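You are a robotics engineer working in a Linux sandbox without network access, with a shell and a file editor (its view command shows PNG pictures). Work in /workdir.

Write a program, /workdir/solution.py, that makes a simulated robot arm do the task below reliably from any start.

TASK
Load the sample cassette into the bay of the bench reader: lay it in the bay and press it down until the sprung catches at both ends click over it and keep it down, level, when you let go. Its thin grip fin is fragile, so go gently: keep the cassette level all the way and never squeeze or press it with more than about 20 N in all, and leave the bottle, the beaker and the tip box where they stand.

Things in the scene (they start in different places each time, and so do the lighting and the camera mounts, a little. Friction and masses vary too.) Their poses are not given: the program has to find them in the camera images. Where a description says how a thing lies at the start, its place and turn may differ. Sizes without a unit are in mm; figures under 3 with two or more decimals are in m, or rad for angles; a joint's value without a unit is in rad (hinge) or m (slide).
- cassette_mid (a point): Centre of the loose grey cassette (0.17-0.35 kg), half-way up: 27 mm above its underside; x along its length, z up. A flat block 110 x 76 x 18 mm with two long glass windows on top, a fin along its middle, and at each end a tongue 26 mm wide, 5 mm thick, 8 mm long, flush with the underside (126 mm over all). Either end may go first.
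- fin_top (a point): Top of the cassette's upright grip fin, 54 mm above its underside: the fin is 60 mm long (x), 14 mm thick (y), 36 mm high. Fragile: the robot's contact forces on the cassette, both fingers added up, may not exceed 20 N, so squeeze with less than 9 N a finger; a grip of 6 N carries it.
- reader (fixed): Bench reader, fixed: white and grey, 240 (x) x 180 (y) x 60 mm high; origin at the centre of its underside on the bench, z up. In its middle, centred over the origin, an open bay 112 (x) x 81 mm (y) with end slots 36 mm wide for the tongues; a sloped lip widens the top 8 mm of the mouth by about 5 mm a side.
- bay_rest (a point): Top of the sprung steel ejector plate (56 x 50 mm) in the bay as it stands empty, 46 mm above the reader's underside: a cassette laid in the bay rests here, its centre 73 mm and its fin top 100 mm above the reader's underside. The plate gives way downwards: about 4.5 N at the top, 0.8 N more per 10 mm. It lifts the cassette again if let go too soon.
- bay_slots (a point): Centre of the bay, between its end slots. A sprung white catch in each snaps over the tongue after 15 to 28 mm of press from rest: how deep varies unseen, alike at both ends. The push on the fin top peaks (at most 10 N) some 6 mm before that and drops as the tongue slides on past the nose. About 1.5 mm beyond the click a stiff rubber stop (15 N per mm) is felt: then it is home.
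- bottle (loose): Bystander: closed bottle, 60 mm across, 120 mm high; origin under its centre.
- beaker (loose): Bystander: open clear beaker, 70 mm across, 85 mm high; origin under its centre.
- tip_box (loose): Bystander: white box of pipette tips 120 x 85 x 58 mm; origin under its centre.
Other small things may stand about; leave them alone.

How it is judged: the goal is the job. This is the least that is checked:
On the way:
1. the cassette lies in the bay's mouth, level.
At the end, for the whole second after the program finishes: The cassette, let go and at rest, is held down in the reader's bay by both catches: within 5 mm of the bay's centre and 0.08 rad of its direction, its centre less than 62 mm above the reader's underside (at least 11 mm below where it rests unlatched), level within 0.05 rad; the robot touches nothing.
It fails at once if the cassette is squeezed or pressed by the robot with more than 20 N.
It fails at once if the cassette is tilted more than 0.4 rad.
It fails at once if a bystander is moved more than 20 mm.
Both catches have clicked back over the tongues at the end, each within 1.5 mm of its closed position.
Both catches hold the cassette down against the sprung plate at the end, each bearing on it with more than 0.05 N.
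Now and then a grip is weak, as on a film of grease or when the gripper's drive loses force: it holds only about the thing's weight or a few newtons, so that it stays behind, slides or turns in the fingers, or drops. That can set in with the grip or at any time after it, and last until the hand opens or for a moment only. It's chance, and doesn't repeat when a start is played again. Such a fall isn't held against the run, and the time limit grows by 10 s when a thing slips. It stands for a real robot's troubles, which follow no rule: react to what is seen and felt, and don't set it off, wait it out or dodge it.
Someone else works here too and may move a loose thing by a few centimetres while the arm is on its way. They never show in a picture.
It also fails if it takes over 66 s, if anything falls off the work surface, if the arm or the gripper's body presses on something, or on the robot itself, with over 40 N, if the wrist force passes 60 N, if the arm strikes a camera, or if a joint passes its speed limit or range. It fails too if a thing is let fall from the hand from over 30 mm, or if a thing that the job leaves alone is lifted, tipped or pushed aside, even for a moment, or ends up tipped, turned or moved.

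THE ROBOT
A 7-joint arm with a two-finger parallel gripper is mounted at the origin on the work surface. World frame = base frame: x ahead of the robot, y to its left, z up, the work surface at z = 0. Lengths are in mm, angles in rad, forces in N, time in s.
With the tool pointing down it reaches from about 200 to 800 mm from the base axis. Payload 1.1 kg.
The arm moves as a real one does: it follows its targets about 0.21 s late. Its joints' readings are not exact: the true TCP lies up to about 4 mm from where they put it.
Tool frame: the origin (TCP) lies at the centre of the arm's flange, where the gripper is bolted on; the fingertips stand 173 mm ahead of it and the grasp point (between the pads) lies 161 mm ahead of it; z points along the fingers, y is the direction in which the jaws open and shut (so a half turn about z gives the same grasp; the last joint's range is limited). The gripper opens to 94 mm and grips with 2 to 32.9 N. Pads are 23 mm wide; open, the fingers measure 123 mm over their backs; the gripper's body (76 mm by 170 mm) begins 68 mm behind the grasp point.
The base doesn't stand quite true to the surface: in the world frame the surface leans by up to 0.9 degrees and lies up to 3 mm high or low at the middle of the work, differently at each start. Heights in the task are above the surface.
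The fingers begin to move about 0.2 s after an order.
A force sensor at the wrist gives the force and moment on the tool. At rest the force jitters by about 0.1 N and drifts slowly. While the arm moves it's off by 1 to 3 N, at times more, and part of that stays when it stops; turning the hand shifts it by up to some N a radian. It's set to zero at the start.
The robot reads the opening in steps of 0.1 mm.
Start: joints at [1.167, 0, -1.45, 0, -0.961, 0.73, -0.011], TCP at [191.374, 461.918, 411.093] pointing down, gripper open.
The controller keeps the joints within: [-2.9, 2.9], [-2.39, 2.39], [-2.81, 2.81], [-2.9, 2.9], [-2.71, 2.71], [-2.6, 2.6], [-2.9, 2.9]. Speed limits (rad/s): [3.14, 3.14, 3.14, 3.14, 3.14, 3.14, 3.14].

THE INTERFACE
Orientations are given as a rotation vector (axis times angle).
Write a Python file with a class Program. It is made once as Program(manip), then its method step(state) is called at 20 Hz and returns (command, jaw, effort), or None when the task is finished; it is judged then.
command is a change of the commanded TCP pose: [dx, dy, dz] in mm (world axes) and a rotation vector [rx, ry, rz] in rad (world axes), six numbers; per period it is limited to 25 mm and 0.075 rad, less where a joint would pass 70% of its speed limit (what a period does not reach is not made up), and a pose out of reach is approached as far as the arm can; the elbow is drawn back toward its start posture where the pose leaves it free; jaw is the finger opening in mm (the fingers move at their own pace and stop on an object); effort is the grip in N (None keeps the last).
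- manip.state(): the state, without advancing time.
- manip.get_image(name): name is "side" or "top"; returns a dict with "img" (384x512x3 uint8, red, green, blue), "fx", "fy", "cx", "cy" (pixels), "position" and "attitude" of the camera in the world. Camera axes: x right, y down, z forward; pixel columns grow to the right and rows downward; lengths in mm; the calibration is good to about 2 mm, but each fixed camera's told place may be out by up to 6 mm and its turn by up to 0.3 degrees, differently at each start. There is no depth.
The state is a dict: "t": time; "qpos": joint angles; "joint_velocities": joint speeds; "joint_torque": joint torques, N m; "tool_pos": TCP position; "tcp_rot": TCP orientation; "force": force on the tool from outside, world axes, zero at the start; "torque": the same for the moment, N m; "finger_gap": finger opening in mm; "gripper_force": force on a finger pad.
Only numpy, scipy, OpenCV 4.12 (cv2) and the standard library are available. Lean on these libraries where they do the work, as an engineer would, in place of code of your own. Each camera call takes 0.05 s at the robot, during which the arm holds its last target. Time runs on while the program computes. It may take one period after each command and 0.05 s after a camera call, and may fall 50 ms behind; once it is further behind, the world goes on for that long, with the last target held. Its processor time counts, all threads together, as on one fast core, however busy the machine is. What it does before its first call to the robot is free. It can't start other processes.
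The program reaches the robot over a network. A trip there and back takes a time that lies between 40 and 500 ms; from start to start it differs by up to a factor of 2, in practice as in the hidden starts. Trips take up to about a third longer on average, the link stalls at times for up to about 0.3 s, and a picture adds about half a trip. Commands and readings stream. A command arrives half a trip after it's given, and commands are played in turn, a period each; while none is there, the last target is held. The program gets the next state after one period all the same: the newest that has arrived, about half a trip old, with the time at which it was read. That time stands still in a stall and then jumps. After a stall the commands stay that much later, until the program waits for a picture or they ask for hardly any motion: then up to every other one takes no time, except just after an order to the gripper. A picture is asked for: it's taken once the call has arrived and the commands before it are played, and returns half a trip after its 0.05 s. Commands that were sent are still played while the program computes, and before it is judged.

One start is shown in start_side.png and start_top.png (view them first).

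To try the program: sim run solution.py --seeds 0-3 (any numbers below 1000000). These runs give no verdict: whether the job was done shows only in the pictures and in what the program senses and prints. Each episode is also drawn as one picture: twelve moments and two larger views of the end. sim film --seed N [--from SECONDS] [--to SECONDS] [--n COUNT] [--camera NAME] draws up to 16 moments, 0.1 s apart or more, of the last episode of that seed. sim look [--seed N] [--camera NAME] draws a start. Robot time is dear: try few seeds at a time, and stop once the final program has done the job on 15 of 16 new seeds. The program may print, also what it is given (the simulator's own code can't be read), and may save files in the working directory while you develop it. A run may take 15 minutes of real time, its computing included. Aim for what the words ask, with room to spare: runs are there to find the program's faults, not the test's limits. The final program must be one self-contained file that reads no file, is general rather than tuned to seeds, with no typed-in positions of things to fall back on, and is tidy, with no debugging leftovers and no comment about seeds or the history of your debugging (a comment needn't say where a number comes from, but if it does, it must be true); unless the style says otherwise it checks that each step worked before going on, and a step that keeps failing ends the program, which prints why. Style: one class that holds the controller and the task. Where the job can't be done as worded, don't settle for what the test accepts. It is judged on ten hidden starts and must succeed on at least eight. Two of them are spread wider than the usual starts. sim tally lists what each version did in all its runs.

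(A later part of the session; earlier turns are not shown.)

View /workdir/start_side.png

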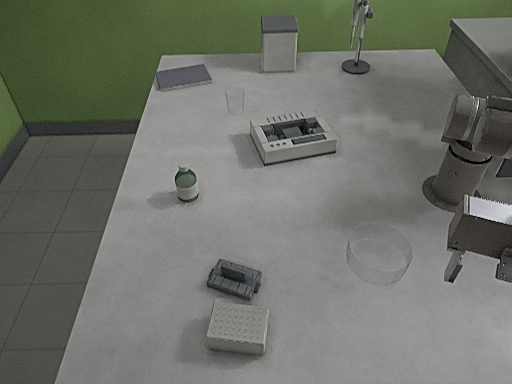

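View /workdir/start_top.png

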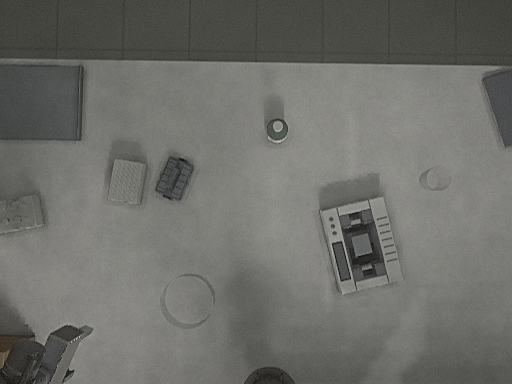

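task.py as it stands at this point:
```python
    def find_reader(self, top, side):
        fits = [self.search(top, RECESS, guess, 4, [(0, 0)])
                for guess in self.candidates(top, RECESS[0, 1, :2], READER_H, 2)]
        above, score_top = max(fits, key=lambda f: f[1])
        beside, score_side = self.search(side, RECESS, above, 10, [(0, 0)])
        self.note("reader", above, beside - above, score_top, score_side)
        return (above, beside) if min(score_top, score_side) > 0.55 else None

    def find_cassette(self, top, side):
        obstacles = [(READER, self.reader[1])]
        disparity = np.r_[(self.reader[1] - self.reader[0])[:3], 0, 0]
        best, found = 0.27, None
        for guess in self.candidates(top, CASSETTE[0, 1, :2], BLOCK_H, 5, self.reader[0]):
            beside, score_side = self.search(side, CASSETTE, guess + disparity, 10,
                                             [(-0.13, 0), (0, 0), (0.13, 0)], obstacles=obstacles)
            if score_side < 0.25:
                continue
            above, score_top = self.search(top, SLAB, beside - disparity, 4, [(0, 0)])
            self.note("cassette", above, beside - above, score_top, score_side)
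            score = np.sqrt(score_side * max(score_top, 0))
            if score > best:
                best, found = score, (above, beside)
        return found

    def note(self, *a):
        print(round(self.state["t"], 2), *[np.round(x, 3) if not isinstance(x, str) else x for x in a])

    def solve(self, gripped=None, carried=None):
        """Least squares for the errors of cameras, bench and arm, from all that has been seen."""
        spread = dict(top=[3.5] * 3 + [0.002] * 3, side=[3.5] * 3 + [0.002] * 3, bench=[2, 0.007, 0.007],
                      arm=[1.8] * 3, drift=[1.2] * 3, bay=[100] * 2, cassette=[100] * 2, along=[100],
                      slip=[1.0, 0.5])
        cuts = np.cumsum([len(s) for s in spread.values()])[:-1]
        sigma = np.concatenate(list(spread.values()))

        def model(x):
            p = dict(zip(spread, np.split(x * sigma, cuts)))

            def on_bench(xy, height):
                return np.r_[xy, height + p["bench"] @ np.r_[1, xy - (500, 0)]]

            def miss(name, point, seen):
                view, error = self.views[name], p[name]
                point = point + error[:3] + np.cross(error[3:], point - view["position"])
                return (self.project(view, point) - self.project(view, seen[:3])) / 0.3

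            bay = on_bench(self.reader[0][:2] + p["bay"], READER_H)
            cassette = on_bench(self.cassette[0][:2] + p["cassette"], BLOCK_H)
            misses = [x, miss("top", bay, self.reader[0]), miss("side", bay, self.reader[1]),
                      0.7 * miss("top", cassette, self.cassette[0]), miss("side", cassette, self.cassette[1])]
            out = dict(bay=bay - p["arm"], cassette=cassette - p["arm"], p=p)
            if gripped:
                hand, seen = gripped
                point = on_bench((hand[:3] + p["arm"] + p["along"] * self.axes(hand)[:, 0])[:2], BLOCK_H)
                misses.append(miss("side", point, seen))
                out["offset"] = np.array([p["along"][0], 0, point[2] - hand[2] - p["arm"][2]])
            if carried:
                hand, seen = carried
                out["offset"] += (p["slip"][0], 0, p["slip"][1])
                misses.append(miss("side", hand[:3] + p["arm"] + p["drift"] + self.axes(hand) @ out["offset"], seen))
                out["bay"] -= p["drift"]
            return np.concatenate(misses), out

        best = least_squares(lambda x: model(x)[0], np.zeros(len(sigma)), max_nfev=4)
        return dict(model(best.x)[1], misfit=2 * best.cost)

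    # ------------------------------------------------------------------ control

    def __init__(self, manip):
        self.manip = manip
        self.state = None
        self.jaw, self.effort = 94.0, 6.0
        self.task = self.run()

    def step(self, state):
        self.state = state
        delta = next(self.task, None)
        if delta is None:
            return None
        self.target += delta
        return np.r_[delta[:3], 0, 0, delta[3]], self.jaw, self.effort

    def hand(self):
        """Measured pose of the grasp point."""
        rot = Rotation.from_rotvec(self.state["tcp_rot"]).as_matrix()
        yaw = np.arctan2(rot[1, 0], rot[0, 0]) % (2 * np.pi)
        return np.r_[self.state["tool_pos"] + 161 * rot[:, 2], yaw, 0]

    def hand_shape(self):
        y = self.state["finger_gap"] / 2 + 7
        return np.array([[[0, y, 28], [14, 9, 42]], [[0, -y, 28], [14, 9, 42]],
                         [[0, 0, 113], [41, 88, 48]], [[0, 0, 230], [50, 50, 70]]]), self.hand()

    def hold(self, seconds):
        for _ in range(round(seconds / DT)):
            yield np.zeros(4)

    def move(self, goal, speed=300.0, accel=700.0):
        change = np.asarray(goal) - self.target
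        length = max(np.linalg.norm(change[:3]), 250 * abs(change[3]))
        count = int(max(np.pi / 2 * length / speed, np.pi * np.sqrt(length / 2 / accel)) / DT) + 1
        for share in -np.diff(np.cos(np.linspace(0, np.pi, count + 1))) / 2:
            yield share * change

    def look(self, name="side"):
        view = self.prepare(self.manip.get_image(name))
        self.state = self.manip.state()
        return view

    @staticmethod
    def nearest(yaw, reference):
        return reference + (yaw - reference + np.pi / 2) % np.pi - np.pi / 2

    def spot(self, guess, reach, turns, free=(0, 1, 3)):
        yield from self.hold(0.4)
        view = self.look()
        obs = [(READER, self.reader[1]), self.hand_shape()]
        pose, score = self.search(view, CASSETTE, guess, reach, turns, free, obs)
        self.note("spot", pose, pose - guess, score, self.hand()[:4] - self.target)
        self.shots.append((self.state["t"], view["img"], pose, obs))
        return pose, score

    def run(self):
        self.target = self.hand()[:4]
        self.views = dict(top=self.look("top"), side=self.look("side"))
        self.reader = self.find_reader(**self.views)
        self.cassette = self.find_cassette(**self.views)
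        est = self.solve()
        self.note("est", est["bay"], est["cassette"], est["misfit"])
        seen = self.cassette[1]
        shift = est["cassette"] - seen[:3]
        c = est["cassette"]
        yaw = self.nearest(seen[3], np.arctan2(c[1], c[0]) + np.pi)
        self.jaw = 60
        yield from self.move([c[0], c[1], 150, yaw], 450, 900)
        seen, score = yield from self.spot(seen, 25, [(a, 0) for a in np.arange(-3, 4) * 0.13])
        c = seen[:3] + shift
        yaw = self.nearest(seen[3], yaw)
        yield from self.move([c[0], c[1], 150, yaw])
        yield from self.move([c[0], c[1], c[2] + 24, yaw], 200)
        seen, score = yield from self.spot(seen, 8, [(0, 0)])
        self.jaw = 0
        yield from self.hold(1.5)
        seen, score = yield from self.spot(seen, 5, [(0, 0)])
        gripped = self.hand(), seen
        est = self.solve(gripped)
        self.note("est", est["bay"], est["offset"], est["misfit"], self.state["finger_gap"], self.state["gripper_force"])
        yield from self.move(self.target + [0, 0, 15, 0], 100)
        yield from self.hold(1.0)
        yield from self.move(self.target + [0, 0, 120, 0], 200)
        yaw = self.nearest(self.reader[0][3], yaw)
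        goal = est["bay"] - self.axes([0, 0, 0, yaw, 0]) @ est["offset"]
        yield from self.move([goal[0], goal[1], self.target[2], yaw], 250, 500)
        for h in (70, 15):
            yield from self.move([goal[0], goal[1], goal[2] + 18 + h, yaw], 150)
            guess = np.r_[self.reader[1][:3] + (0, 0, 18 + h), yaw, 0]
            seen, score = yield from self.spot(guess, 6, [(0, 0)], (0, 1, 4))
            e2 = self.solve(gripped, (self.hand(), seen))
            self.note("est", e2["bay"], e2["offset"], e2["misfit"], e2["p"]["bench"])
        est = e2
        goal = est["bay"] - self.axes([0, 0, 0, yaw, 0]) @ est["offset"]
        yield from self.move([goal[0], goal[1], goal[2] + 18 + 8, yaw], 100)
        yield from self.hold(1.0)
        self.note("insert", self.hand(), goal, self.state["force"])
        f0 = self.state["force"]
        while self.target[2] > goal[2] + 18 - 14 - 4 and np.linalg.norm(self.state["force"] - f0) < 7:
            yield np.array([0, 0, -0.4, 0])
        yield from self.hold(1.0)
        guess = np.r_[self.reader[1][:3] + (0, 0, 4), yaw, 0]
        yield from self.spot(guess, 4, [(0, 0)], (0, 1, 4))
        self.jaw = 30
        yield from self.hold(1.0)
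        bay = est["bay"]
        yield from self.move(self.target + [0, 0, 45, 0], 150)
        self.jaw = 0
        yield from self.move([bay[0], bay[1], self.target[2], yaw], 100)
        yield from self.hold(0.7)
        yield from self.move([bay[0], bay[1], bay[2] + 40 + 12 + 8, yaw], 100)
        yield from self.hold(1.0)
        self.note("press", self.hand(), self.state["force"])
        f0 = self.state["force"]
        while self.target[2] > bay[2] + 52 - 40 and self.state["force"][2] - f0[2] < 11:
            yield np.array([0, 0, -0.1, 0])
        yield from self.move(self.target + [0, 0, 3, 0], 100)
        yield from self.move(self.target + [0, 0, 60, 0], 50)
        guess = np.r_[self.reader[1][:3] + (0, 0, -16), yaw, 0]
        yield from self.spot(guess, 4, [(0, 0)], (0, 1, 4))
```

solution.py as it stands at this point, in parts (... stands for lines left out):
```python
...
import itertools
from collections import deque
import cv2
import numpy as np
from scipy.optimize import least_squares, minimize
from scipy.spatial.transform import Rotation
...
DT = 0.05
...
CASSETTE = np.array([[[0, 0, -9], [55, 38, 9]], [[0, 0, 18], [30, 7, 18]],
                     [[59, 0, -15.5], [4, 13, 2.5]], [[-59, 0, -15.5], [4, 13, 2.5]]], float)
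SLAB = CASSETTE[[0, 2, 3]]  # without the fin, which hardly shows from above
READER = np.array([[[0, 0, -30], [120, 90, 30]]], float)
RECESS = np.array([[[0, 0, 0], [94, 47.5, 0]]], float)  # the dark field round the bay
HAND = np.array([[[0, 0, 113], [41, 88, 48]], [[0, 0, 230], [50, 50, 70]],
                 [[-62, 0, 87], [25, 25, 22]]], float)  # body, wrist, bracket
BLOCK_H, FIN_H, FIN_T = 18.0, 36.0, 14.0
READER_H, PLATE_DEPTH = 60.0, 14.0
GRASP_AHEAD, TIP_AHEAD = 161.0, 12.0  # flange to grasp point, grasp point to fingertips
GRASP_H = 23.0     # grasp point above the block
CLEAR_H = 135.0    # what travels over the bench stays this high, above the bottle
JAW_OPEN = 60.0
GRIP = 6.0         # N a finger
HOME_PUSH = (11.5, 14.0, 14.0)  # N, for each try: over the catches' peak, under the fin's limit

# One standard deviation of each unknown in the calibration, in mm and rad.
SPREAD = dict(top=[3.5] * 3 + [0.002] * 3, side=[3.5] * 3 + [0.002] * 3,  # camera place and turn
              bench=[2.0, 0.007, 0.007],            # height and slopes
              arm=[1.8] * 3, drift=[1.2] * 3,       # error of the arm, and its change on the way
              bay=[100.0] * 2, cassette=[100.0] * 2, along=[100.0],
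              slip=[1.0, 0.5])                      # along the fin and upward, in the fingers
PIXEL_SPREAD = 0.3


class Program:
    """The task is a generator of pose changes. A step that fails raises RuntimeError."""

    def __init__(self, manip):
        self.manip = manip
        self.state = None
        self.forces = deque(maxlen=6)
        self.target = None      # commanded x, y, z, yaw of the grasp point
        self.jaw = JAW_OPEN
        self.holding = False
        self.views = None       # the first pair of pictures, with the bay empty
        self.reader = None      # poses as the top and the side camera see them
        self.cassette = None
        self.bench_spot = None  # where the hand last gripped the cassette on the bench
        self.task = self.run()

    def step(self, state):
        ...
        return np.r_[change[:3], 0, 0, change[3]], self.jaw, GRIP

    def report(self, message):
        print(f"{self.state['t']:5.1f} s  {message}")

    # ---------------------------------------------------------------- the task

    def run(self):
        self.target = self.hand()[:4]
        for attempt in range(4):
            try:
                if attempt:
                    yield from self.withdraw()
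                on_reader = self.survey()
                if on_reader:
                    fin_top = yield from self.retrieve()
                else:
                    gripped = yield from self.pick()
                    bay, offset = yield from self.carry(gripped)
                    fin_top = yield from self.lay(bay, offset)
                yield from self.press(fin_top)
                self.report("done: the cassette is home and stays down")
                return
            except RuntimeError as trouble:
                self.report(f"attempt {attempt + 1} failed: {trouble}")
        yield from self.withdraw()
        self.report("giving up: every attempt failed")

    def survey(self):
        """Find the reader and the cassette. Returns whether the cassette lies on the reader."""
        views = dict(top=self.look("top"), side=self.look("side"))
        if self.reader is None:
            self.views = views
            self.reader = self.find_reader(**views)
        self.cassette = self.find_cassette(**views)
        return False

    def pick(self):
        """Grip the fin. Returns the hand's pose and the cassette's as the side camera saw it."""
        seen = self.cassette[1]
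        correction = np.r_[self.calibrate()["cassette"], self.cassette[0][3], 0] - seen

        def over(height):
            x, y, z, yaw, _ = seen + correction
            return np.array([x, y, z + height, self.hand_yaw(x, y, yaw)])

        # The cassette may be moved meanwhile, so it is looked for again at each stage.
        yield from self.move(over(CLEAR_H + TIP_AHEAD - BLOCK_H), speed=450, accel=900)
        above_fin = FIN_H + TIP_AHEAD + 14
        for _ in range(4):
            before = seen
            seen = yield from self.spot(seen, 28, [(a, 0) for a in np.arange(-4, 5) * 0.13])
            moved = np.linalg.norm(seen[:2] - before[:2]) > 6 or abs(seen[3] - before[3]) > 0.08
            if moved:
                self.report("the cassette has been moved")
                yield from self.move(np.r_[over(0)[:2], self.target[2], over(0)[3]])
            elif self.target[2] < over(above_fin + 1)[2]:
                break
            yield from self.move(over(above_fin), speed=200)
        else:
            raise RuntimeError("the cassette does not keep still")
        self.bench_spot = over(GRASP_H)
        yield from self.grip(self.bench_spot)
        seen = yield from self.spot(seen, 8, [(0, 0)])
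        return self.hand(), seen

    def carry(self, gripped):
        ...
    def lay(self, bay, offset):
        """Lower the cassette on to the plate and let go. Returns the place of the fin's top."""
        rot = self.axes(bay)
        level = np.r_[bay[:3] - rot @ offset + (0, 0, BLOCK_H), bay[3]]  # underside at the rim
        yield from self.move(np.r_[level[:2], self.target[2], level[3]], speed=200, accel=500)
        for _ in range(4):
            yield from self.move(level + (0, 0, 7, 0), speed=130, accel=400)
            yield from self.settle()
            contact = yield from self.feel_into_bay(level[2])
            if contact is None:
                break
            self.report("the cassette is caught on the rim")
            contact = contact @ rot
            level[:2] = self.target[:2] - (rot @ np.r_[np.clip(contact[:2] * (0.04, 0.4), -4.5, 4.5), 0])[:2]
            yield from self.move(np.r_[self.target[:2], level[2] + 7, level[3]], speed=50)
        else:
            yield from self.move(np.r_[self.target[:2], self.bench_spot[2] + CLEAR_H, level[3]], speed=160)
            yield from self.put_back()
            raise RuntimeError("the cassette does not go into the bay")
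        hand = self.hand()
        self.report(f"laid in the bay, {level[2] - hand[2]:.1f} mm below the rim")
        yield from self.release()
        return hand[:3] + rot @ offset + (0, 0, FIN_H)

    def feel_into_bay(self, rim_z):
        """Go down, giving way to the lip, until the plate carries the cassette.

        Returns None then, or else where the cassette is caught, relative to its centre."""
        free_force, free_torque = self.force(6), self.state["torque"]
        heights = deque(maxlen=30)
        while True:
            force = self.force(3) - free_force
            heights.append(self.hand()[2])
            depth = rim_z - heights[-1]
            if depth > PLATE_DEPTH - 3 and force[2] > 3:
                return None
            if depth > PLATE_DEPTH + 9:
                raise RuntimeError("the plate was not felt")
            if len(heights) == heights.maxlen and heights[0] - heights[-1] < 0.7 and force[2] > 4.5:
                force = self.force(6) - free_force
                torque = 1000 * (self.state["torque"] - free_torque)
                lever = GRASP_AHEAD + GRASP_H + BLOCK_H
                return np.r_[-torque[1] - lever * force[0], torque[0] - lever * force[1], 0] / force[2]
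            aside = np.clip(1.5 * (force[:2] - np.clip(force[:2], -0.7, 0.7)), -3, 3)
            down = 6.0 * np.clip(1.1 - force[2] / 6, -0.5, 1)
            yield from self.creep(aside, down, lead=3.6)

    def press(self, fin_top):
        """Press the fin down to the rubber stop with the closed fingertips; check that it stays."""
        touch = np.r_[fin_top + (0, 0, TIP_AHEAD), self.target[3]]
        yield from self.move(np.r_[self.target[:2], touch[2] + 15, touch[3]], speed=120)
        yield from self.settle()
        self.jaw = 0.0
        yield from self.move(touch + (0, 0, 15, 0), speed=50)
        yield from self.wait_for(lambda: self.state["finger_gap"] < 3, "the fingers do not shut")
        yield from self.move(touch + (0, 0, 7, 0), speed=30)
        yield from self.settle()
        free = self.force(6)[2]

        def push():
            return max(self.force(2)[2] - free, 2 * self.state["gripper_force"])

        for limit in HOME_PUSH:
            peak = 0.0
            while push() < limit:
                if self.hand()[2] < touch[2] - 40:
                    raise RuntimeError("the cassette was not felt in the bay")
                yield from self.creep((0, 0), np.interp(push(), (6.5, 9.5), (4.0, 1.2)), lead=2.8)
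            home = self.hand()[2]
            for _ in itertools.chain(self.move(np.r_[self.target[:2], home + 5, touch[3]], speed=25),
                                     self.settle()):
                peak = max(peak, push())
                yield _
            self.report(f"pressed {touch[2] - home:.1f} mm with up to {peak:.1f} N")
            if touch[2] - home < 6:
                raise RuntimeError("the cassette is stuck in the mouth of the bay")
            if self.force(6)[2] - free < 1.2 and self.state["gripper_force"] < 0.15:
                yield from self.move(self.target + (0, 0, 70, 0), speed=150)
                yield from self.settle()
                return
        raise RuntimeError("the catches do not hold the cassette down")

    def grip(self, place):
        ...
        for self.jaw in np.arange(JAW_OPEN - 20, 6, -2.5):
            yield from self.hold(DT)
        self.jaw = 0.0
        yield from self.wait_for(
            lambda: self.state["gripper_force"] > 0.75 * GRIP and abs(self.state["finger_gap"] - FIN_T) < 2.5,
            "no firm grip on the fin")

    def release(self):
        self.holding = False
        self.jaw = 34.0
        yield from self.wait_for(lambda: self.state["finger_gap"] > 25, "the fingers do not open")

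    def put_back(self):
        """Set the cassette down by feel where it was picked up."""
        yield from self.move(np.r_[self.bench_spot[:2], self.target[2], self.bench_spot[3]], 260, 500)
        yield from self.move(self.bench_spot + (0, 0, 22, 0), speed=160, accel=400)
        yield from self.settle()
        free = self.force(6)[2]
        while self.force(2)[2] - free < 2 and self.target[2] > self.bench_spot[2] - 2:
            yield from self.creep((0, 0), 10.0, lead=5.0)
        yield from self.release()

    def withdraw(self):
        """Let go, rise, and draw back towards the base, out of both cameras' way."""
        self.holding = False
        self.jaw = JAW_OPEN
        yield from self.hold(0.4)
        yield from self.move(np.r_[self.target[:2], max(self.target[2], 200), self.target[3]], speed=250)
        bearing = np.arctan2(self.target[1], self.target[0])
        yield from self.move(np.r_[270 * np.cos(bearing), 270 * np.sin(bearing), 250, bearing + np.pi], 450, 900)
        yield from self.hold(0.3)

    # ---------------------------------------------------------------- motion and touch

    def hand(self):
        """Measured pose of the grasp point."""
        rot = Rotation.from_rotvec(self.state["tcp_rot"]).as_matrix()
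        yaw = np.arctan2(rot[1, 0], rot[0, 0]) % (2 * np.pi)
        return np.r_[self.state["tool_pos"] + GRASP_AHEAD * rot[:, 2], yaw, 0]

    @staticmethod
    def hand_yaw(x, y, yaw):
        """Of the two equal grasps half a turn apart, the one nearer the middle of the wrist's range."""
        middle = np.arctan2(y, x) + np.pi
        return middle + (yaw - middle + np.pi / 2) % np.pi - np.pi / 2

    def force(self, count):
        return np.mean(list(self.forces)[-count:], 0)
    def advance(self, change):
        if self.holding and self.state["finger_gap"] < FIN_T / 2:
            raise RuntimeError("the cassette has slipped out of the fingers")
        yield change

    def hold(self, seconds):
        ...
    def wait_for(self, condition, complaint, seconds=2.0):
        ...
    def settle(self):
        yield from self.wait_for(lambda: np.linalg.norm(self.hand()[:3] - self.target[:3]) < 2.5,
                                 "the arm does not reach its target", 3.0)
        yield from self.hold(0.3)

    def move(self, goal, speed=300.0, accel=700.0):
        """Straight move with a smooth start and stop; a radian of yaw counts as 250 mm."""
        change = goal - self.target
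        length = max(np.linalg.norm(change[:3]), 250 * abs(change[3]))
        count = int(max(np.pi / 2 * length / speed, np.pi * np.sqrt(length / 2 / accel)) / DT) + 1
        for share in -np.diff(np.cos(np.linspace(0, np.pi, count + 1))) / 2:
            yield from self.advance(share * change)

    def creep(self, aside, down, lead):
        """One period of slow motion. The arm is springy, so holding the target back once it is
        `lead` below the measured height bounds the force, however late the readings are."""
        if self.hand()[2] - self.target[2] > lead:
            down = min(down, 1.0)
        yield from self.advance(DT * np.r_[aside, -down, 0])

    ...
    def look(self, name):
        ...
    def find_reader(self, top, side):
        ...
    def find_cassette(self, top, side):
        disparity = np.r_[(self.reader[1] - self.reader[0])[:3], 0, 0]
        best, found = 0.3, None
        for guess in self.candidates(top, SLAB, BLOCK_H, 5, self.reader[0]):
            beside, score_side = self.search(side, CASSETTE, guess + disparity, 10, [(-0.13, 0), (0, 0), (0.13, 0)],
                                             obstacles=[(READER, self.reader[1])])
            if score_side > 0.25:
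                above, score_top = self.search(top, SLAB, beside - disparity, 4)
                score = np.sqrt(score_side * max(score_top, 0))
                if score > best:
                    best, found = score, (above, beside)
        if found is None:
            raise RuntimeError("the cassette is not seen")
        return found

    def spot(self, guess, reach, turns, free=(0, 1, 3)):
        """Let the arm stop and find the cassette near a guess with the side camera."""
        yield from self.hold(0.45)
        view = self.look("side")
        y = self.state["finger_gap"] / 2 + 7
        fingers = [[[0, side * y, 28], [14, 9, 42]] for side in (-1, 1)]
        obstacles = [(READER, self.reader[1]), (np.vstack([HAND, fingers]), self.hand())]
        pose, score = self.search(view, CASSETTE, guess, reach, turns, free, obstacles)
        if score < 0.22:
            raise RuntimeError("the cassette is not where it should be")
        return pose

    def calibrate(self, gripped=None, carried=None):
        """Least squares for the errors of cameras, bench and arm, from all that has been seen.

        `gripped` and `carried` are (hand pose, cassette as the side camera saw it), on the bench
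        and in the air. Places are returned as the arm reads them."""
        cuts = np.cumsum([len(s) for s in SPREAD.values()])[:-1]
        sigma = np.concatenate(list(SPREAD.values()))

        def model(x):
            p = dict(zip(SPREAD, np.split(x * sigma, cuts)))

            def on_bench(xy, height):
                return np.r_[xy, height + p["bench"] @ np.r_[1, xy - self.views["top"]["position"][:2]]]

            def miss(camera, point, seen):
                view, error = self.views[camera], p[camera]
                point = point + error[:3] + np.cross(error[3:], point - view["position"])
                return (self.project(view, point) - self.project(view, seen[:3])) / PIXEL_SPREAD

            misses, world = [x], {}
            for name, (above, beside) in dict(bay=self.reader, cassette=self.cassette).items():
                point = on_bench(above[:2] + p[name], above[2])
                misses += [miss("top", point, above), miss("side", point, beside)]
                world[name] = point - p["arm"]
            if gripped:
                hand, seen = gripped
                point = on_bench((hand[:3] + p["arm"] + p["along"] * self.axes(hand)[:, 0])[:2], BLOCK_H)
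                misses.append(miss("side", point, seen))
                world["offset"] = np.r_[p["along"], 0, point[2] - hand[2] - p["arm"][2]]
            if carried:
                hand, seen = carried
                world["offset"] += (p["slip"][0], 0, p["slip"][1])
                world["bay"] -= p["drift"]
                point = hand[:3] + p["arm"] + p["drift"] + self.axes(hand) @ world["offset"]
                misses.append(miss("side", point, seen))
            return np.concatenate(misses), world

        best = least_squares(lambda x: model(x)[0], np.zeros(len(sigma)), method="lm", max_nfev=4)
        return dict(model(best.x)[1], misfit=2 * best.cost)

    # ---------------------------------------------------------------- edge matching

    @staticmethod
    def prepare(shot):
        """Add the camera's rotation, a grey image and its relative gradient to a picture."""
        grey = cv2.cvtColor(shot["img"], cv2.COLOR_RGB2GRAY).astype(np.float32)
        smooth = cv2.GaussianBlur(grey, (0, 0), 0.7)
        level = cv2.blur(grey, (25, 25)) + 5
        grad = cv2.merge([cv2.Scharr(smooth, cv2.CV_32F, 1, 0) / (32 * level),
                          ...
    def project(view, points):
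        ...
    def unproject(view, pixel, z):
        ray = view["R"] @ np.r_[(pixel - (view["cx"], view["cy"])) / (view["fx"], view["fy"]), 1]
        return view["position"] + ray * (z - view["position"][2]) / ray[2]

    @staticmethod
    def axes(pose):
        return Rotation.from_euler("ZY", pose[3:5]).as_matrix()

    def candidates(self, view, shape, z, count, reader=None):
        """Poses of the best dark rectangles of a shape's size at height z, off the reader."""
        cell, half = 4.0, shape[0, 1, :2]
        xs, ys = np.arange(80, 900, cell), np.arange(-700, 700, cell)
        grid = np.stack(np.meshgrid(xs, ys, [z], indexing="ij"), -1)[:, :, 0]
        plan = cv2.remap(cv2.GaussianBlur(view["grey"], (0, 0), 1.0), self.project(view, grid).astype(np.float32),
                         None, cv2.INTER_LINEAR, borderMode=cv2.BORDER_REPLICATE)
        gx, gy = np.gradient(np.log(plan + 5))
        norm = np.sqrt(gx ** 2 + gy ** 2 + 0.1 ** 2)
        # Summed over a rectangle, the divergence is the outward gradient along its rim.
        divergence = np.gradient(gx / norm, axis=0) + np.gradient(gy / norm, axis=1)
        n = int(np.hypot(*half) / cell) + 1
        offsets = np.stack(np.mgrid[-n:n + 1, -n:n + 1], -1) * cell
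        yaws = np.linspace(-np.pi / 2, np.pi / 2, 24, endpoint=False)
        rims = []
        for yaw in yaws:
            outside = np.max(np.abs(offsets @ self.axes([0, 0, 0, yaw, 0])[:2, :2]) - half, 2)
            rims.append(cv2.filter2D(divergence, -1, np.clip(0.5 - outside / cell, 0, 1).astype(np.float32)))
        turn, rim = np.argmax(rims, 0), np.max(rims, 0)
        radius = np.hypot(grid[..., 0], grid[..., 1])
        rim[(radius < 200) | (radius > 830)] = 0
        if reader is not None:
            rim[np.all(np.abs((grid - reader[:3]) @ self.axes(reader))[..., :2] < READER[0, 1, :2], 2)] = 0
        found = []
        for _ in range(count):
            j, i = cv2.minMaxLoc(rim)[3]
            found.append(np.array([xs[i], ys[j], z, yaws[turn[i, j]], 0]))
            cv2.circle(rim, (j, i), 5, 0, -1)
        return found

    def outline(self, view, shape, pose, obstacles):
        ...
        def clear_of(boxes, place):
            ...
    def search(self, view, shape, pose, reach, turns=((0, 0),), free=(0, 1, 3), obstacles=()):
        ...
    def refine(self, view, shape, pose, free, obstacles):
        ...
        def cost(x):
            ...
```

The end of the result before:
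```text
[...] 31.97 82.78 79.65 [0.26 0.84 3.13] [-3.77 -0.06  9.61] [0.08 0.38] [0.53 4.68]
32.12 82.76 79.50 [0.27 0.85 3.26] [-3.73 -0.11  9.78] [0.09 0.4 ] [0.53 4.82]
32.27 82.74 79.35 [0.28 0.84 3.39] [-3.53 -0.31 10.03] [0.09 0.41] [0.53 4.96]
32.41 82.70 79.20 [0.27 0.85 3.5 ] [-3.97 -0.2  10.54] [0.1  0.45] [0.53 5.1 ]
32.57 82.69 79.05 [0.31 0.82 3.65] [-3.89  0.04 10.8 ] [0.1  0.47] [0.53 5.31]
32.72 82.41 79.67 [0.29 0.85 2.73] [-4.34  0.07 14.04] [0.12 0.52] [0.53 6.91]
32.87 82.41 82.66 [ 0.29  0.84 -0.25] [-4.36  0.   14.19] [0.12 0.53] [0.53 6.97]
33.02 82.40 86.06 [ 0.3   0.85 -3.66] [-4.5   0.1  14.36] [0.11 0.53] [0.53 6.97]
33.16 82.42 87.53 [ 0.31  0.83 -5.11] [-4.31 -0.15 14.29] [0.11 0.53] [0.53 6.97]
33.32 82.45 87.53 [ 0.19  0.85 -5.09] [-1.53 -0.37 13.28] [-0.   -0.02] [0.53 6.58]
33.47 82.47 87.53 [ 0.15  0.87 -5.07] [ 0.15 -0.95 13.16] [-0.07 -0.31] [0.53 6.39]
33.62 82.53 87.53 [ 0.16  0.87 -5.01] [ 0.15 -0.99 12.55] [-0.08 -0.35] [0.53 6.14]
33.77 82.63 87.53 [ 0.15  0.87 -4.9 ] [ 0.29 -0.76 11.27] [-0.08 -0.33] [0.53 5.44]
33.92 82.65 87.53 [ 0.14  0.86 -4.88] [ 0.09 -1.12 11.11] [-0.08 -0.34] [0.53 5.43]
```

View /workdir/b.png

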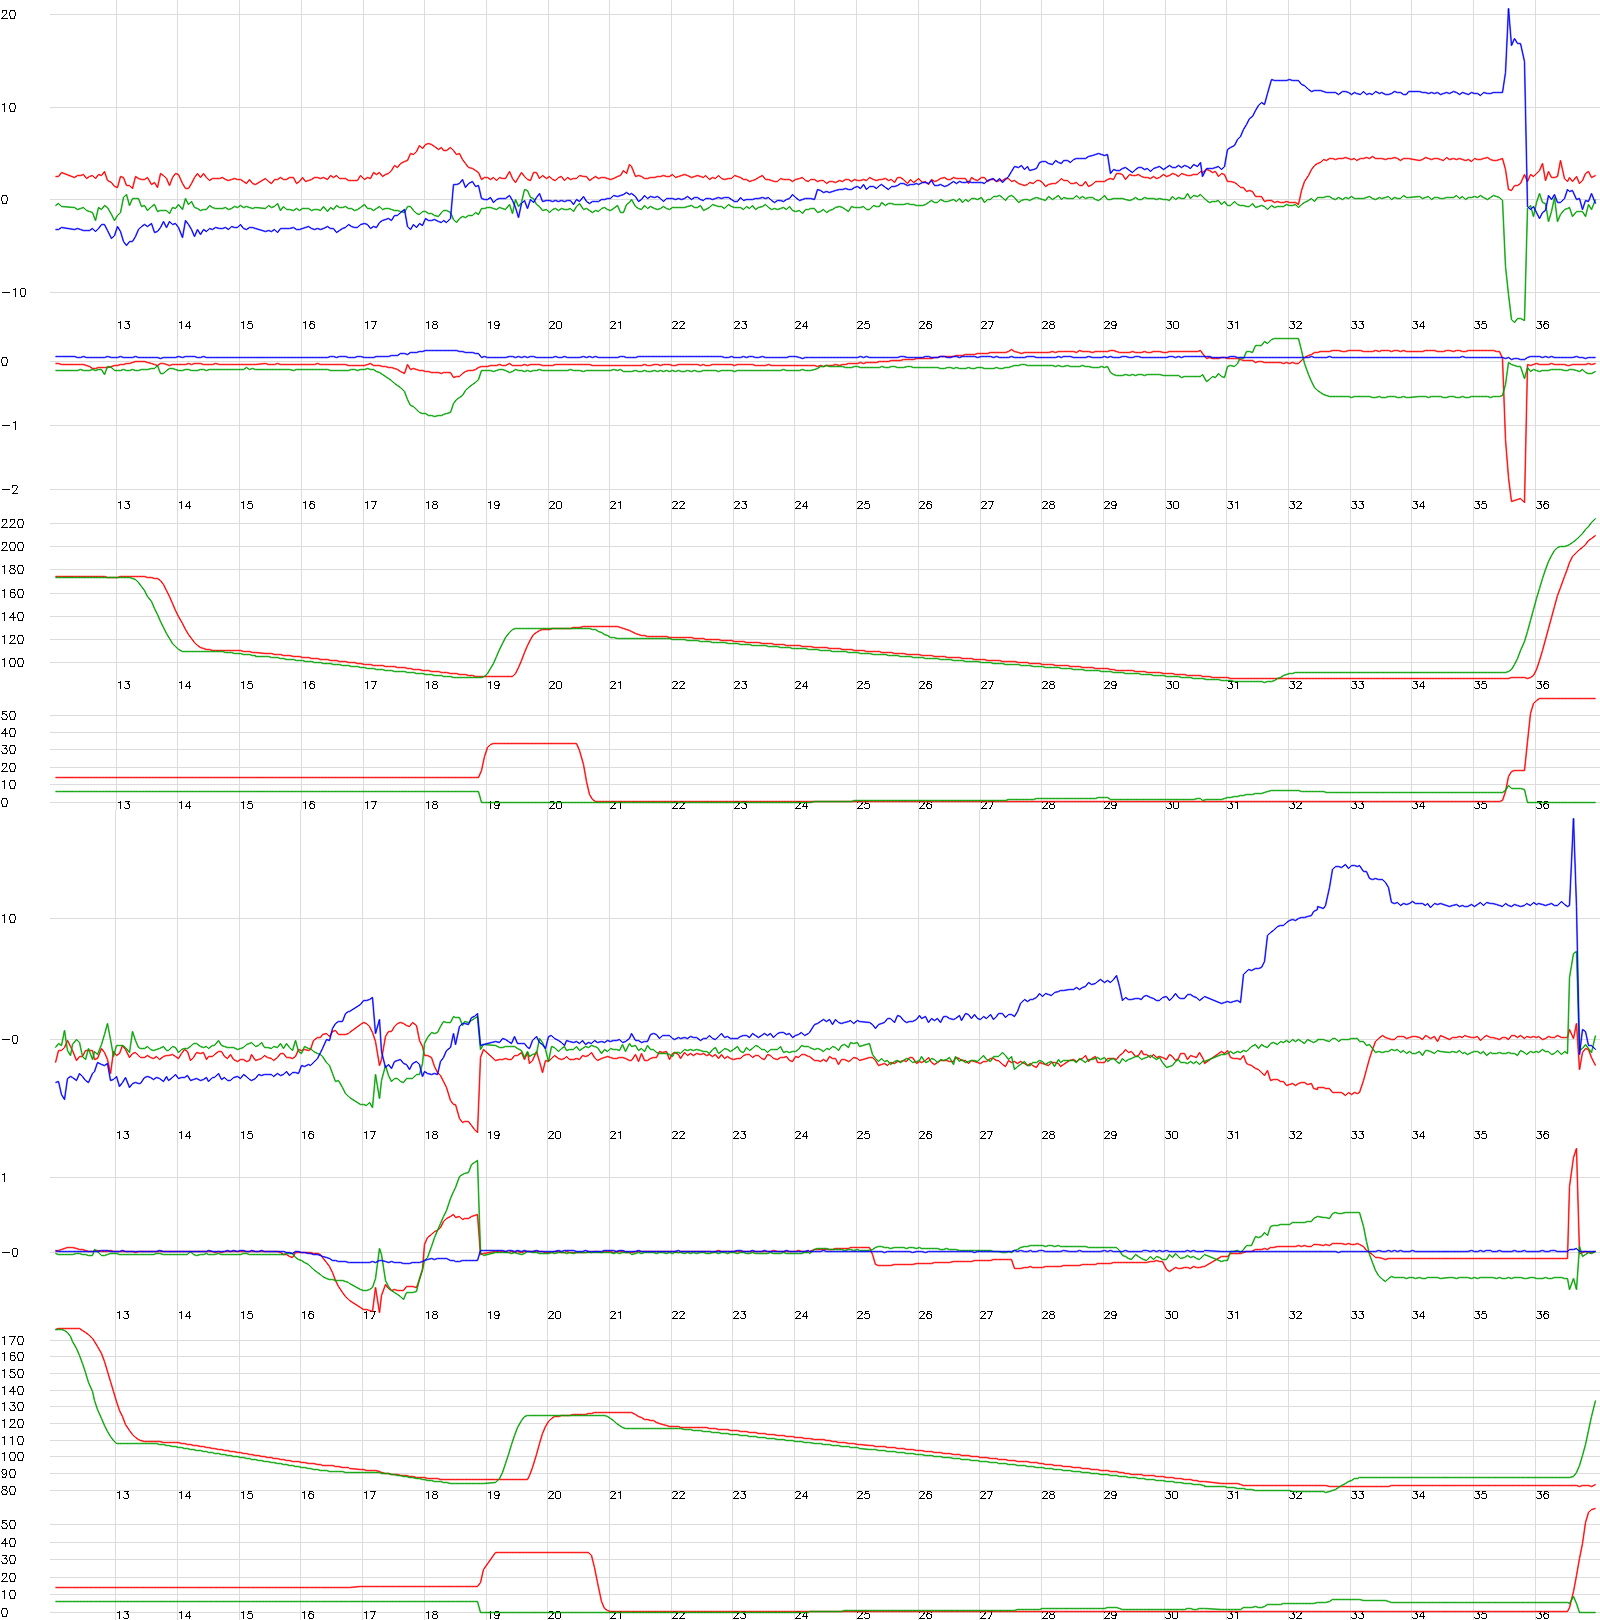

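```bash
cd /workdir; python3 - <<'E'
s=open('solution.py').read()
def rep(a,b):
    global s
    assert s.count(a)==1,a
    s=s.replace(a,b)
def block(a,b,new):
    global s
    i=s.index(a);j=s.index(b,i);s=s[:i]+new+s[j:]
rep("HOME_PUSH = (11.5, 14.0, 14.0)","ATTEMPTS = 4\nHOME_PUSH = (11.0, 13.5)")
rep("""bay=[100.0] * 2, cassette=[100.0] * 2, along=[100.0],
              slip=[1.0, 0.5])                      # along the fin and upward, in the fingers""",
"""bay=[100.0] * 2, cassette=[100.0] * 2, along=[100.0])
FIRM, LOOSE = [1.0, 0.5], [6.0, 8.0]  # the same for its shift in the fingers, along the fin and up""")
rep("its shift in","the cassette's shift in")
rep("""        self.task = self.run()""","""        self.gripped = None     # the hand's pose then, and the cassette's from the side
        self.pressed = False    # whether it has been pressed since it was last in the hand
        self.task = self.run()""")
block("    def run(self):","    def pick(self):",'''    def run(self):
        self.target = self.hand()[:4]
        for attempt in range(ATTEMPTS + 1):
            try:
                if attempt > 0:
                    yield from self.withdraw()
                if attempt < ATTEMPTS:
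                    yield from self.load()
                    self.report("done: the cassette is home and stays down")
                    return
            except RuntimeError as trouble:
                self.report(f"attempt {attempt + 1} failed: {trouble}")
        self.report("giving up: every attempt failed")

    def load(self):
        """One attempt, from wherever the cassette lies."""
        views = dict(top=self.look("top"), side=self.look("side"))
        if self.reader is None:
            self.views = views
            self.reader = self.find_reader(**views)
        stray = self.find_on_reader(**views) if self.gripped else None
        if stray is None:
            self.cassette = self.find_cassette(**views)
            yield from self.pick()
        else:
            bay = np.r_[self.calibrate(self.gripped)["bay"], self.reader[0][3]]
            x, y, z, yaw = bay + stray
            place = np.array([x, y, z, self.hand_yaw(x, y, yaw)])
            yield from self.move(place + (0, 0, 90, 0), speed=450, accel=900)
            if np.linalg.norm(stray[:2]) < 5 and abs(stray[3]) < 0.06 and not self.pressed:
                self.report("the cassette has come to lie in the bay")
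                fin_top = np.r_[x, y, bay[2] - PLATE_DEPTH + BLOCK_H + FIN_H]
                yield from self.press(fin_top, margin=20)
                return
            self.report("the cassette lies askew on the reader")
            yield from self.grip(place + (0, 0, GRASP_H + 3, 0))
        bay, offset = yield from self.carry(FIRM if stray is None else LOOSE)
        fin_top = yield from self.lay(bay, offset)
        yield from self.press(fin_top, margin=11)

''')
rep('''"""Grip the fin. Returns the hand's pose and the cassette's as the side camera saw it."""''','"""Grip the cassette on the bench."""')
block("        return self.hand(), seen\n","    def lay(",'''        self.gripped = self.hand(), seen
        if abs(self.calibrate(self.gripped)["offset"][0]) > 7:
            raise RuntimeError("the fin is gripped off-centre")

    def carry(self, slip):
        """Bring the cassette next to the bay and look at it in the hand.

        Returns the bay's pose in the arm's readings and the cassette's place in the hand."""
        world = self.calibrate(self.gripped)
        self.holding, self.pressed = True, False
        yield from self.lift()

        # Stop where the side camera sees the cassette against the bare bench, beyond the reader.
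        bay = world["bay"]
        sight = bay - self.views["side"]["position"]
        distance = np.linalg.norm(sight[:2])
        beyond = max(0.0, 165 - (CLEAR_H - READER_H) * distance / -sight[2]) * sight[:2] / distance
        yaw = self.hand_yaw(*bay[:2], self.reader[0][3])
        yield from self.move(np.r_[bay[:2] + beyond, self.target[2], yaw], speed=260, accel=500)

        hand, seen = self.gripped
        expected = np.r_[seen[:3] - hand[:3] + self.target[:3], yaw, 0]
        seen = yield from self.spot(expected, 8, [(0, p) for p in np.arange(-2, 3) * 0.12], free=(0, 1, 4))
        if abs(seen[4]) > 0.1:
            raise RuntimeError("the cassette has turned in the fingers")
        carried = self.calibrate(self.gripped, (self.hand(), seen), slip)
        if carried["misfit"] > world["misfit"] + 8:
            self.report("the cassette has slid in the fingers")
            carried = self.calibrate(self.gripped, (self.hand(), seen), LOOSE)
        return np.r_[carried["bay"], yaw, 0], carried["offset"]

''')
block("        for _ in range(4):\n            yield from self.move(level","    def feel_into_bay",'''        for _ in range(3):
            yield from self.move(level + (0, 0, 7, 0), speed=130, accel=400)
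            yield from self.settle()
            contact = yield from self.feel_into_bay(level[2])
            if contact is None:
                break
            # Step away from the contact, mainly across the bay, where the cameras are least sure.
            self.report("the cassette is caught on the rim")
            away = -np.clip(contact @ rot * (0.04, 0.4, 0), -4.5, 4.5)
            level[:2] = self.hand()[:2] + (rot @ away)[:2]
            yield from self.move(np.r_[self.target[:2], level[2] + 18, level[3]], speed=80)
        else:
            raise RuntimeError("the cassette does not go into the bay")
        hand = self.hand()
        self.report(f"laid in the bay, {level[2] - hand[2]:.1f} mm below the rim")
        yield from self.release()
        centre = hand[:3] + rot @ offset
        return np.r_[centre[:2], max(centre[2], bay[2] - PLATE_DEPTH + BLOCK_H) + FIN_H]

''')
rep("force[2] > 3:","force[2] > 2.5:")
rep("""                raise RuntimeError("the plate was not felt")""","""                yield from self.release()
                raise RuntimeError("the plate was not felt")""")
rep("heights = deque(maxlen=30)","heights = deque(maxlen=26)")
rep("aside = np.clip(1.5 * (force[:2] - np.clip(force[:2], -0.7, 0.7)), -3, 3)",
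"""# The target yields to side forces, but stays near the hand while the joints stick.
            aside = np.clip(1.2 * (force[:2] - np.clip(force[:2], -0.7, 0.7)), -2.5, 2.5)
            aside[np.sign(aside) * (self.target[:2] - self.hand()[:2]) > 0.8] = 0""")
block("    def press(","    def grip(",'''    def press(self, fin_top, margin):
        """Press the fin down to the rubber stop with the closed fingertips; check that it stays."""
        touch = fin_top[2] + TIP_AHEAD
        yield from self.move(np.r_[fin_top[:2], touch + margin, self.target[3]], speed=120)
        yield from self.settle()
        self.jaw, self.pressed = 0.0, True
        yield from self.wait_for(lambda: self.state["finger_gap"] < 3, "the fingers do not shut")
        yield from self.hold(0.2)
        free = self.force(6)[2]

        def push():
            return max(self.force(2)[2] - free, 2 * self.state["gripper_force"])

        for limit in HOME_PUSH:
            while push() < limit:
                if self.hand()[2] < touch - 40:
                    raise RuntimeError("the cassette was not felt in the bay")
                yield from self.creep((0, 0), np.interp(push(), (0.5, 6.0, 9.0), (5.0, 4.0, 1.2)), lead=2.8)
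            # Back off: a cassette that is not latched follows the fingertips up.
            home, peak, follows = self.hand()[2], 0.0, False
            while self.hand()[2] < home + 9:
                if self.target[2] > home + 40:
                    raise RuntimeError("the arm does not back off")
                peak = max(peak, push())
                follows |= self.hand()[2] > home + 4 and self.state["gripper_force"] > 0.1
                yield from self.creep((0, 0), -16.0)
            self.report(f"pressed {touch - home:.1f} mm with up to {peak:.1f} N")
            if touch - home < 8:
                raise RuntimeError("the cassette is stuck in the mouth of the bay")
            if not follows:
                yield from self.move(self.target + (0, 0, 60, 0), speed=150)
                yield from self.hold(0.4)
                return
        raise RuntimeError("the catches do not hold the cassette down")

''')
rep('''    def release(self):''','''    def lift(self):
        yield from self.move(np.r_[self.target[:2], self.bench_spot[2] + CLEAR_H, self.target[3]], 160, 400)

    def release(self):''')
rep('''picked up."""
''','''picked up."""
        yield from self.lift()
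''')
block("    def withdraw(","        bearing =",'''    def withdraw(self):
        """Let go, rise, and draw back towards the base, out of both cameras' way."""
        if self.holding:
            yield from self.put_back()
        elif self.state["finger_gap"] > FIN_T / 2:  # shut fingers may be pressing: they rise first
            yield from self.release()
        yield from self.move(np.r_[self.target[:2], max(self.target[2], 200), self.target[3]], speed=250)
        self.jaw = JAW_OPEN
''')
rep('''FIN_T / 2:
            raise RuntimeError("the cassette has slipped out''','''FIN_T / 2:
            self.holding = False
            raise RuntimeError("the cassette has slipped out''')
rep("np.linalg.norm(self.hand()[:3] - self.target[:3]) < 2.5,","np.linalg.norm((self.hand()[:4] - self.target) * (1, 1, 1, 100)) < 2.5,")
rep('''"""Straight move with a smooth start and stop; a radian of yaw counts as 250 mm."""''','''"""Straight move with a smooth start and stop. A radian of yaw counts as 350 mm, which
        keeps the turn under the controller's limit."""''')
rep("250 * abs(change[3])","350 * abs(change[3])")
rep("def creep(self, aside, down, lead):","def creep(self, aside, down, lead=np.inf):")
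rep("""            if score_side > 0.25:""","""            if score_side > 0.25 and np.linalg.norm((beside - disparity - guess)[:2]) < 30:""")
rep('''    def spot(self''','''    def find_on_reader(self, top, side):
        """The cassette's (x, y, z, yaw) less the reader's, or None if the reader is bare."""
        top, side = self.changes(top, self.views["top"]), self.changes(side, self.views["side"])
        reader = self.reader[0]
        disparity = np.r_[(self.reader[1] - reader)[:3], 0, 0]
        lowest, highest = READER_H - PLATE_DEPTH + BLOCK_H, READER_H + BLOCK_H
        guesses = self.candidates(top, SLAB, (lowest + highest) / 2, 2, lambda grid: self.on_reader(grid, 10))
        above, score = max((self.search(top, SLAB, guess, 4) for guess in guesses), key=lambda fit: fit[1])
        if score < 0.25:
            return None
        beside, _ = self.search(side, CASSETTE, above + disparity, 5, free=(0, 1))
        sight = beside[:3] - side["position"]
        rise = sight[2] * ((above + disparity - beside)[:2] @ sight[:2]) / (sight[:2] @ sight[:2])
        z = np.clip(above[2] + rise, lowest, highest)
        place = self.unproject(top, self.project(top, above[:3]), z)
        return np.r_[place - reader[:3], (above[3] - reader[3] + np.pi / 2) % np.pi - np.pi / 2]

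    def on_reader(self, points, margin):
        local = (points - self.reader[0][:3]) @ self.axes(self.reader[0])
        return np.all(np.abs(local[..., :2]) < READER[0, 1, :2] + margin, -1)

    def spot(self''')
rep("self.candidates(top, SLAB, BLOCK_H, 5, self.reader[0])","self.candidates(top, SLAB, BLOCK_H, 5, lambda grid: ~self.on_reader(grid, 25))")
rep("count, reader=None):","count, allowed=None):")
rep("at height z, off the reader.","at height z, within reach.")
block("        if reader is not None:","        found = []","        if allowed:\n            rim[~allowed(grid)] = 0\n")
rep("def calibrate(self, gripped=None, carried=None):","def calibrate(self, gripped=None, carried=None, slip=FIRM):")
rep("""        cuts = np.cumsum([len(s) for s in SPREAD.values()])[:-1]
        sigma = np.concatenate(list(SPREAD.values()))""","""        spread = dict(SPREAD, slip=slip)
        cuts = np.cumsum([len(s) for s in spread.values()])[:-1]
        sigma = np.concatenate(list(spread.values()))""")
rep("zip(SPREAD,","zip(spread,")
rep('''    @staticmethod
    def project(''','''    def changes(self, view, before):
        """A view in which whatever differs from an earlier one is dark, and the rest bright."""
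        now, then = (cv2.GaussianBlur(v["grey"], (0, 0), 0.6) + 5 for v in (view, before))
        change = np.abs(now / np.median(now / then) - then) / np.median(then)
        grey = (160 - 110 * np.tanh(change / 0.25)).astype(np.uint8)
        return self.prepare(dict(view, img=cv2.cvtColor(grey, cv2.COLOR_GRAY2RGB)))

    @staticmethod
    def project(''')
open('solution.py','w').write(s)
E
cat solution.py devtail.py > dev.py; sim run dev.py --seeds 4-9 | grep -v drawn
```

```text
seed 4: ran (35.86 s, 0.38 s of it while the program computed)
  peaks (forces smoothed over 0.04 s; joint_speed as a share of its limit): {'wrist_N': 11.77, 'joint_speed': 0.25}
  printed:
      0.3 s    cal bay [683.36  -91.731  58.371] [502.292  97.465  18.345] 3.7
      3.7 s    spot [504.218  97.779  18.     -0.871   0.   ] d[-0.004 -0.047  0.    -0.004  0.   ] 0.51
      5.1 s    spot [504.308  97.649  18.     -0.874   0.   ] d[ 0.09  -0.13   0.    -0.003  0.   ] 0.48
      8.0 s    spot [500.8    95.286  18.     -0.894   0.   ] d[-3.507 -2.363  0.    -0.02   0.   ] 0.43
      8.0 s    cal bay [686.571 -88.403  58.414] [  0.945   0.    -23.468] 5.5
      8.0 s    cal bay [686.571 -88.403  58.414] [  0.945   0.    -23.468] 5.5
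    logs/503477.pkl
     12.0 s    spot [ 696.678 -161.452  152.142    2.842   -0.047] d[ 5.5    3.588  0.     0.    -0.047] 0.51
     12.0 s    cal bay [688.023 -92.937  58.96 ] [ -5.206   0.    -23.772] 11.0
     19.5 s  laid in the bay, 11.0 mm below the rim
     19.9 s    lay shift [-3.924 -0.835 42.987] F [0.361 3.327 0.277]
     33.4 s  pressed 22.5 mm with up to 11.4 N
     34.5 s  done: the cassette is home and stays down
seed 5: ran (34.92 s, 0.33 s of it while the program computed)
  peaks (forces smoothed over 0.04 s; joint_speed as a share of its limit): {'wrist_N': 13.15, 'joint_speed': 0.34}
  printed:
      0.3 s    cal bay [460.266 105.597  60.837] [ 611.909 -281.85    15.486] 3.1
      4.1 s    spot [ 613.193 -273.979   18.      -0.879    0.   ] d[-0.041  0.002  0.     0.009  0.   ] 0.55
      5.5 s    spot [ 613.123 -274.209   18.      -0.874    0.   ] d[-0.069 -0.23   0.     0.005  0.   ] 0.53
      8.4 s    spot [ 611.481 -274.451   18.      -0.879    0.   ] d[-1.643 -0.242  0.    -0.006  0.   ] 0.44
      8.4 s    cal bay [460.391 105.72   60.85 ] [  1.443   0.    -23.589] 3.1
      8.4 s    cal bay [460.391 105.72   60.85 ] [  1.443   0.    -23.589] 3.1
    logs/500911.pkl
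     12.4 s    spot [452.056  20.095 152.38    2.987   0.008] d[ 4.236 -2.225  0.     0.     0.008] 0.58
     12.4 s    cal bay [460.916 104.661  60.331] [ -2.687   0.    -24.122] 5.0
     18.7 s  laid in the bay, 12.3 mm below the rim
     19.1 s    lay shift [-1.351 -0.386 41.715] F [ 2.233 -0.675 -0.072]
     32.4 s  pressed 28.1 mm with up to 13.2 N
     33.5 s  done: the cassette is home and stays down
seed 6: ran (32.16 s, 0.2 s of it while the program computed)
  peaks (forces smoothed over 0.04 s; joint_speed as a share of its limit): {'wrist_N': 11.51, 'joint_speed': 0.27}
  printed:
      0.3 s    cal bay [ 526.822 -188.865   60.069] [535.772 174.085  17.575] 1.5
      2.8 s    spot [536.257 175.551  18.      0.028   0.   ] d[-0.373 -0.131  0.    -0.008  0.   ] 0.57
      4.2 s    spot [536.234 177.668  18.      0.015   0.   ] d[-0.022  2.116  0.    -0.013  0.   ] 0.46
      7.1 s    spot [536.578 174.829  18.      0.013   0.   ] d[ 0.344 -2.838  0.    -0.002  0.   ] 0.53
      7.1 s    cal bay [ 526.827 -185.87    59.98 ] [ -0.411   0.    -23.327] 2.2
      7.1 s    cal bay [ 526.827 -185.87    59.98 ] [ -0.411   0.    -23.327] 2.2
    logs/541946.pkl
     11.7 s    spot [ 523.26  -255.232  152.219    3.058    0.019] d[-0.669 -4.515  0.     0.     0.019] 0.69
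     11.7 s    cal bay [ 527.263 -185.208   59.546] [ -0.629   0.    -22.691] 2.9
     18.3 s  laid in the bay, 13.5 mm below the rim
     18.8 s    lay shift [-0.881  0.651 40.465] F [ 1.973 -2.5    0.507]
     29.6 s  pressed 15.6 mm with up to 11.3 N
     30.7 s  done: the cassette is home and stays down
seed 7: ran (34.19 s, 0.31 s of it while the program computed)
  peaks (forces smoothed over 0.04 s; joint_speed as a share of its limit): {'wrist_N': 13.79, 'joint_speed': 0.34}
  printed:
      0.3 s    cal bay [430.438 176.658  60.055] [ 552.413 -159.259   17.545] 1.2
      3.7 s    spot [ 552.479 -155.134   18.       0.307    0.   ] d[ 0. -0.  0.  0.  0.] 0.57
      5.1 s    spot [ 552.379 -155.267   18.       0.307    0.   ] d[-0.1   -0.133  0.    -0.     0.   ] 0.58
      8.1 s    spot [ 552.266 -155.895   18.       0.303    0.   ] d[-0.113 -0.628 -0.    -0.003  0.   ] 0.59
      8.1 s    cal bay [430.464 176.538  60.041] [  0.751   0.    -23.806] 1.2
      8.1 s    cal bay [430.464 176.538  60.041] [  0.751   0.    -23.806] 1.2
    logs/478104.pkl
     11.9 s    spot [410.996  77.666 152.21    2.953   0.019] d[-0.632 -4.36   0.     0.     0.019] 0.60
     11.9 s    cal bay [432.913 178.144  59.472] [ -0.991   0.    -23.349] 3.0
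     18.2 s  laid in the bay, 11.3 mm below the rim
     18.6 s    lay shift [-1.447 -0.799 42.703] F [-0.295 -2.309 -0.171]
     31.7 s  pressed 25.6 mm with up to 13.8 N
     32.8 s  done: the cassette is home and stays down
seed 8: ran (35.13 s, 0.51 s of it while the program computed)
  peaks (forces smoothed over 0.04 s; joint_speed as a share of its limit): {'wrist_N': 11.82, 'joint_speed': 0.32}; upsets: ['cassette was moved 16 mm at 2.3 s']
  printed:
      0.3 s    cal bay [ 421.088 -187.444   60.574] [498.96   85.784  18.432] 1.5
      3.3 s    spot [506.476  94.631  18.     -0.466   0.   ] d[ 9.313 12.928  0.     0.008  0.   ] 0.53
      3.3 s  the cassette has been moved
      5.0 s    spot [506.565  93.746  18.     -0.471   0.   ] d[ 0.089 -0.885  0.    -0.005  0.   ] 0.54
      7.9 s    spot [504.264  88.557  18.     -0.491   0.   ] d[-2.302 -5.189  0.    -0.02   0.   ] 0.48
      7.9 s    cal bay [ 423.469 -182.105   60.489] [  0.584   0.    -23.271] 4.0
      7.9 s    cal bay [ 423.469 -182.105   60.489] [  0.584   0.    -23.271] 4.0
    logs/529499.pkl
     12.2 s    spot [ 406.434 -255.818  152.13     3.343    0.036] d[-1.868 -0.625  0.     0.     0.036] 0.54
     12.2 s    cal bay [ 425.545 -183.466   60.882] [ -0.682   0.    -23.625] 5.2
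     18.8 s  laid in the bay, 13.3 mm below the rim
     19.2 s    lay shift [ 0.657 -0.386 40.68 ] F [-1.344  4.114 -0.231]
     32.6 s  pressed 26.7 mm with up to 11.9 N
     33.7 s  done: the cassette is home and stays down
seed 9: ran (48.39 s, 0.78 s of it while the program computed)
  peaks (forces smoothed over 0.04 s; joint_speed as a share of its limit): {'wrist_N': 12.56, 'joint_speed': 0.39}; upsets: ['cassette was moved 22 mm at 3.0 s']
  printed:
      0.4 s    cal bay [547.642 290.121  59.256] [ 474.264 -225.606   17.286] 5.3
      4.1 s    spot [ 456.007 -227.602   18.       0.658    0.   ] d[-18.783 -11.083   0.     -0.006   0.   ] 0.52
      4.1 s  the cassette has been moved
      6.0 s    spot [ 455.349 -228.258   18.       0.647    0.   ] d[-0.658 -0.656  0.    -0.01   0.   ] 0.50
      9.1 s    spot [ 453.68  -224.049   18.       0.61     0.   ] d[-1.669  4.209  0.    -0.037  0.   ] 0.48
      9.1 s    cal bay [549.192 287.423  58.899] [ -0.082   0.    -24.198] 6.3
      9.1 s    cal bay [549.192 287.423  58.899] [ -0.082   0.    -24.198] 6.3
      9.9 s  attempt 1 failed: the cassette has slipped out of the fingers
    logs/514484.pkl
     12.9 s    cal bay [547.617 290.038  59.208] [ 450.316 -231.408   17.322] 5.4
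     15.3 s    spot [ 450.787 -222.76    18.       0.618    0.   ] d[-0.248 -0.507  0.    -0.004  0.   ] 0.53
     16.7 s    spot [ 450.426 -222.754   18.       0.599    0.   ] d[-0.361  0.006  0.    -0.019  0.   ] 0.51
     19.8 s    spot [ 448.319 -219.24    18.       0.604    0.   ] d[-2.107  3.514  0.     0.005  0.   ] 0.48
     19.8 s    cal bay [549.11  287.357  58.843] [  0.239   0.    -24.206] 6.4
     19.8 s    cal bay [549.11  287.357  58.843] [  0.239   0.    -24.206] 6.4
     24.4 s    spot [533.974 186.447 152.145   3.331  -0.027] d[-3.849 -7.156  0.     0.    -0.027] 0.57
     24.4 s    cal bay [549.63  288.424  57.795] [  2.482   0.    -24.007] 9.4
     30.6 s  laid in the bay, 11.1 mm below the rim
     31.1 s    lay shift [-0.055  0.157 42.864] F [-1.554 -1.231 -0.317]
     45.9 s  pressed 30.8 mm with up to 11.6 N
     47.0 s  done: the cassette is home and stays down
6 run
```

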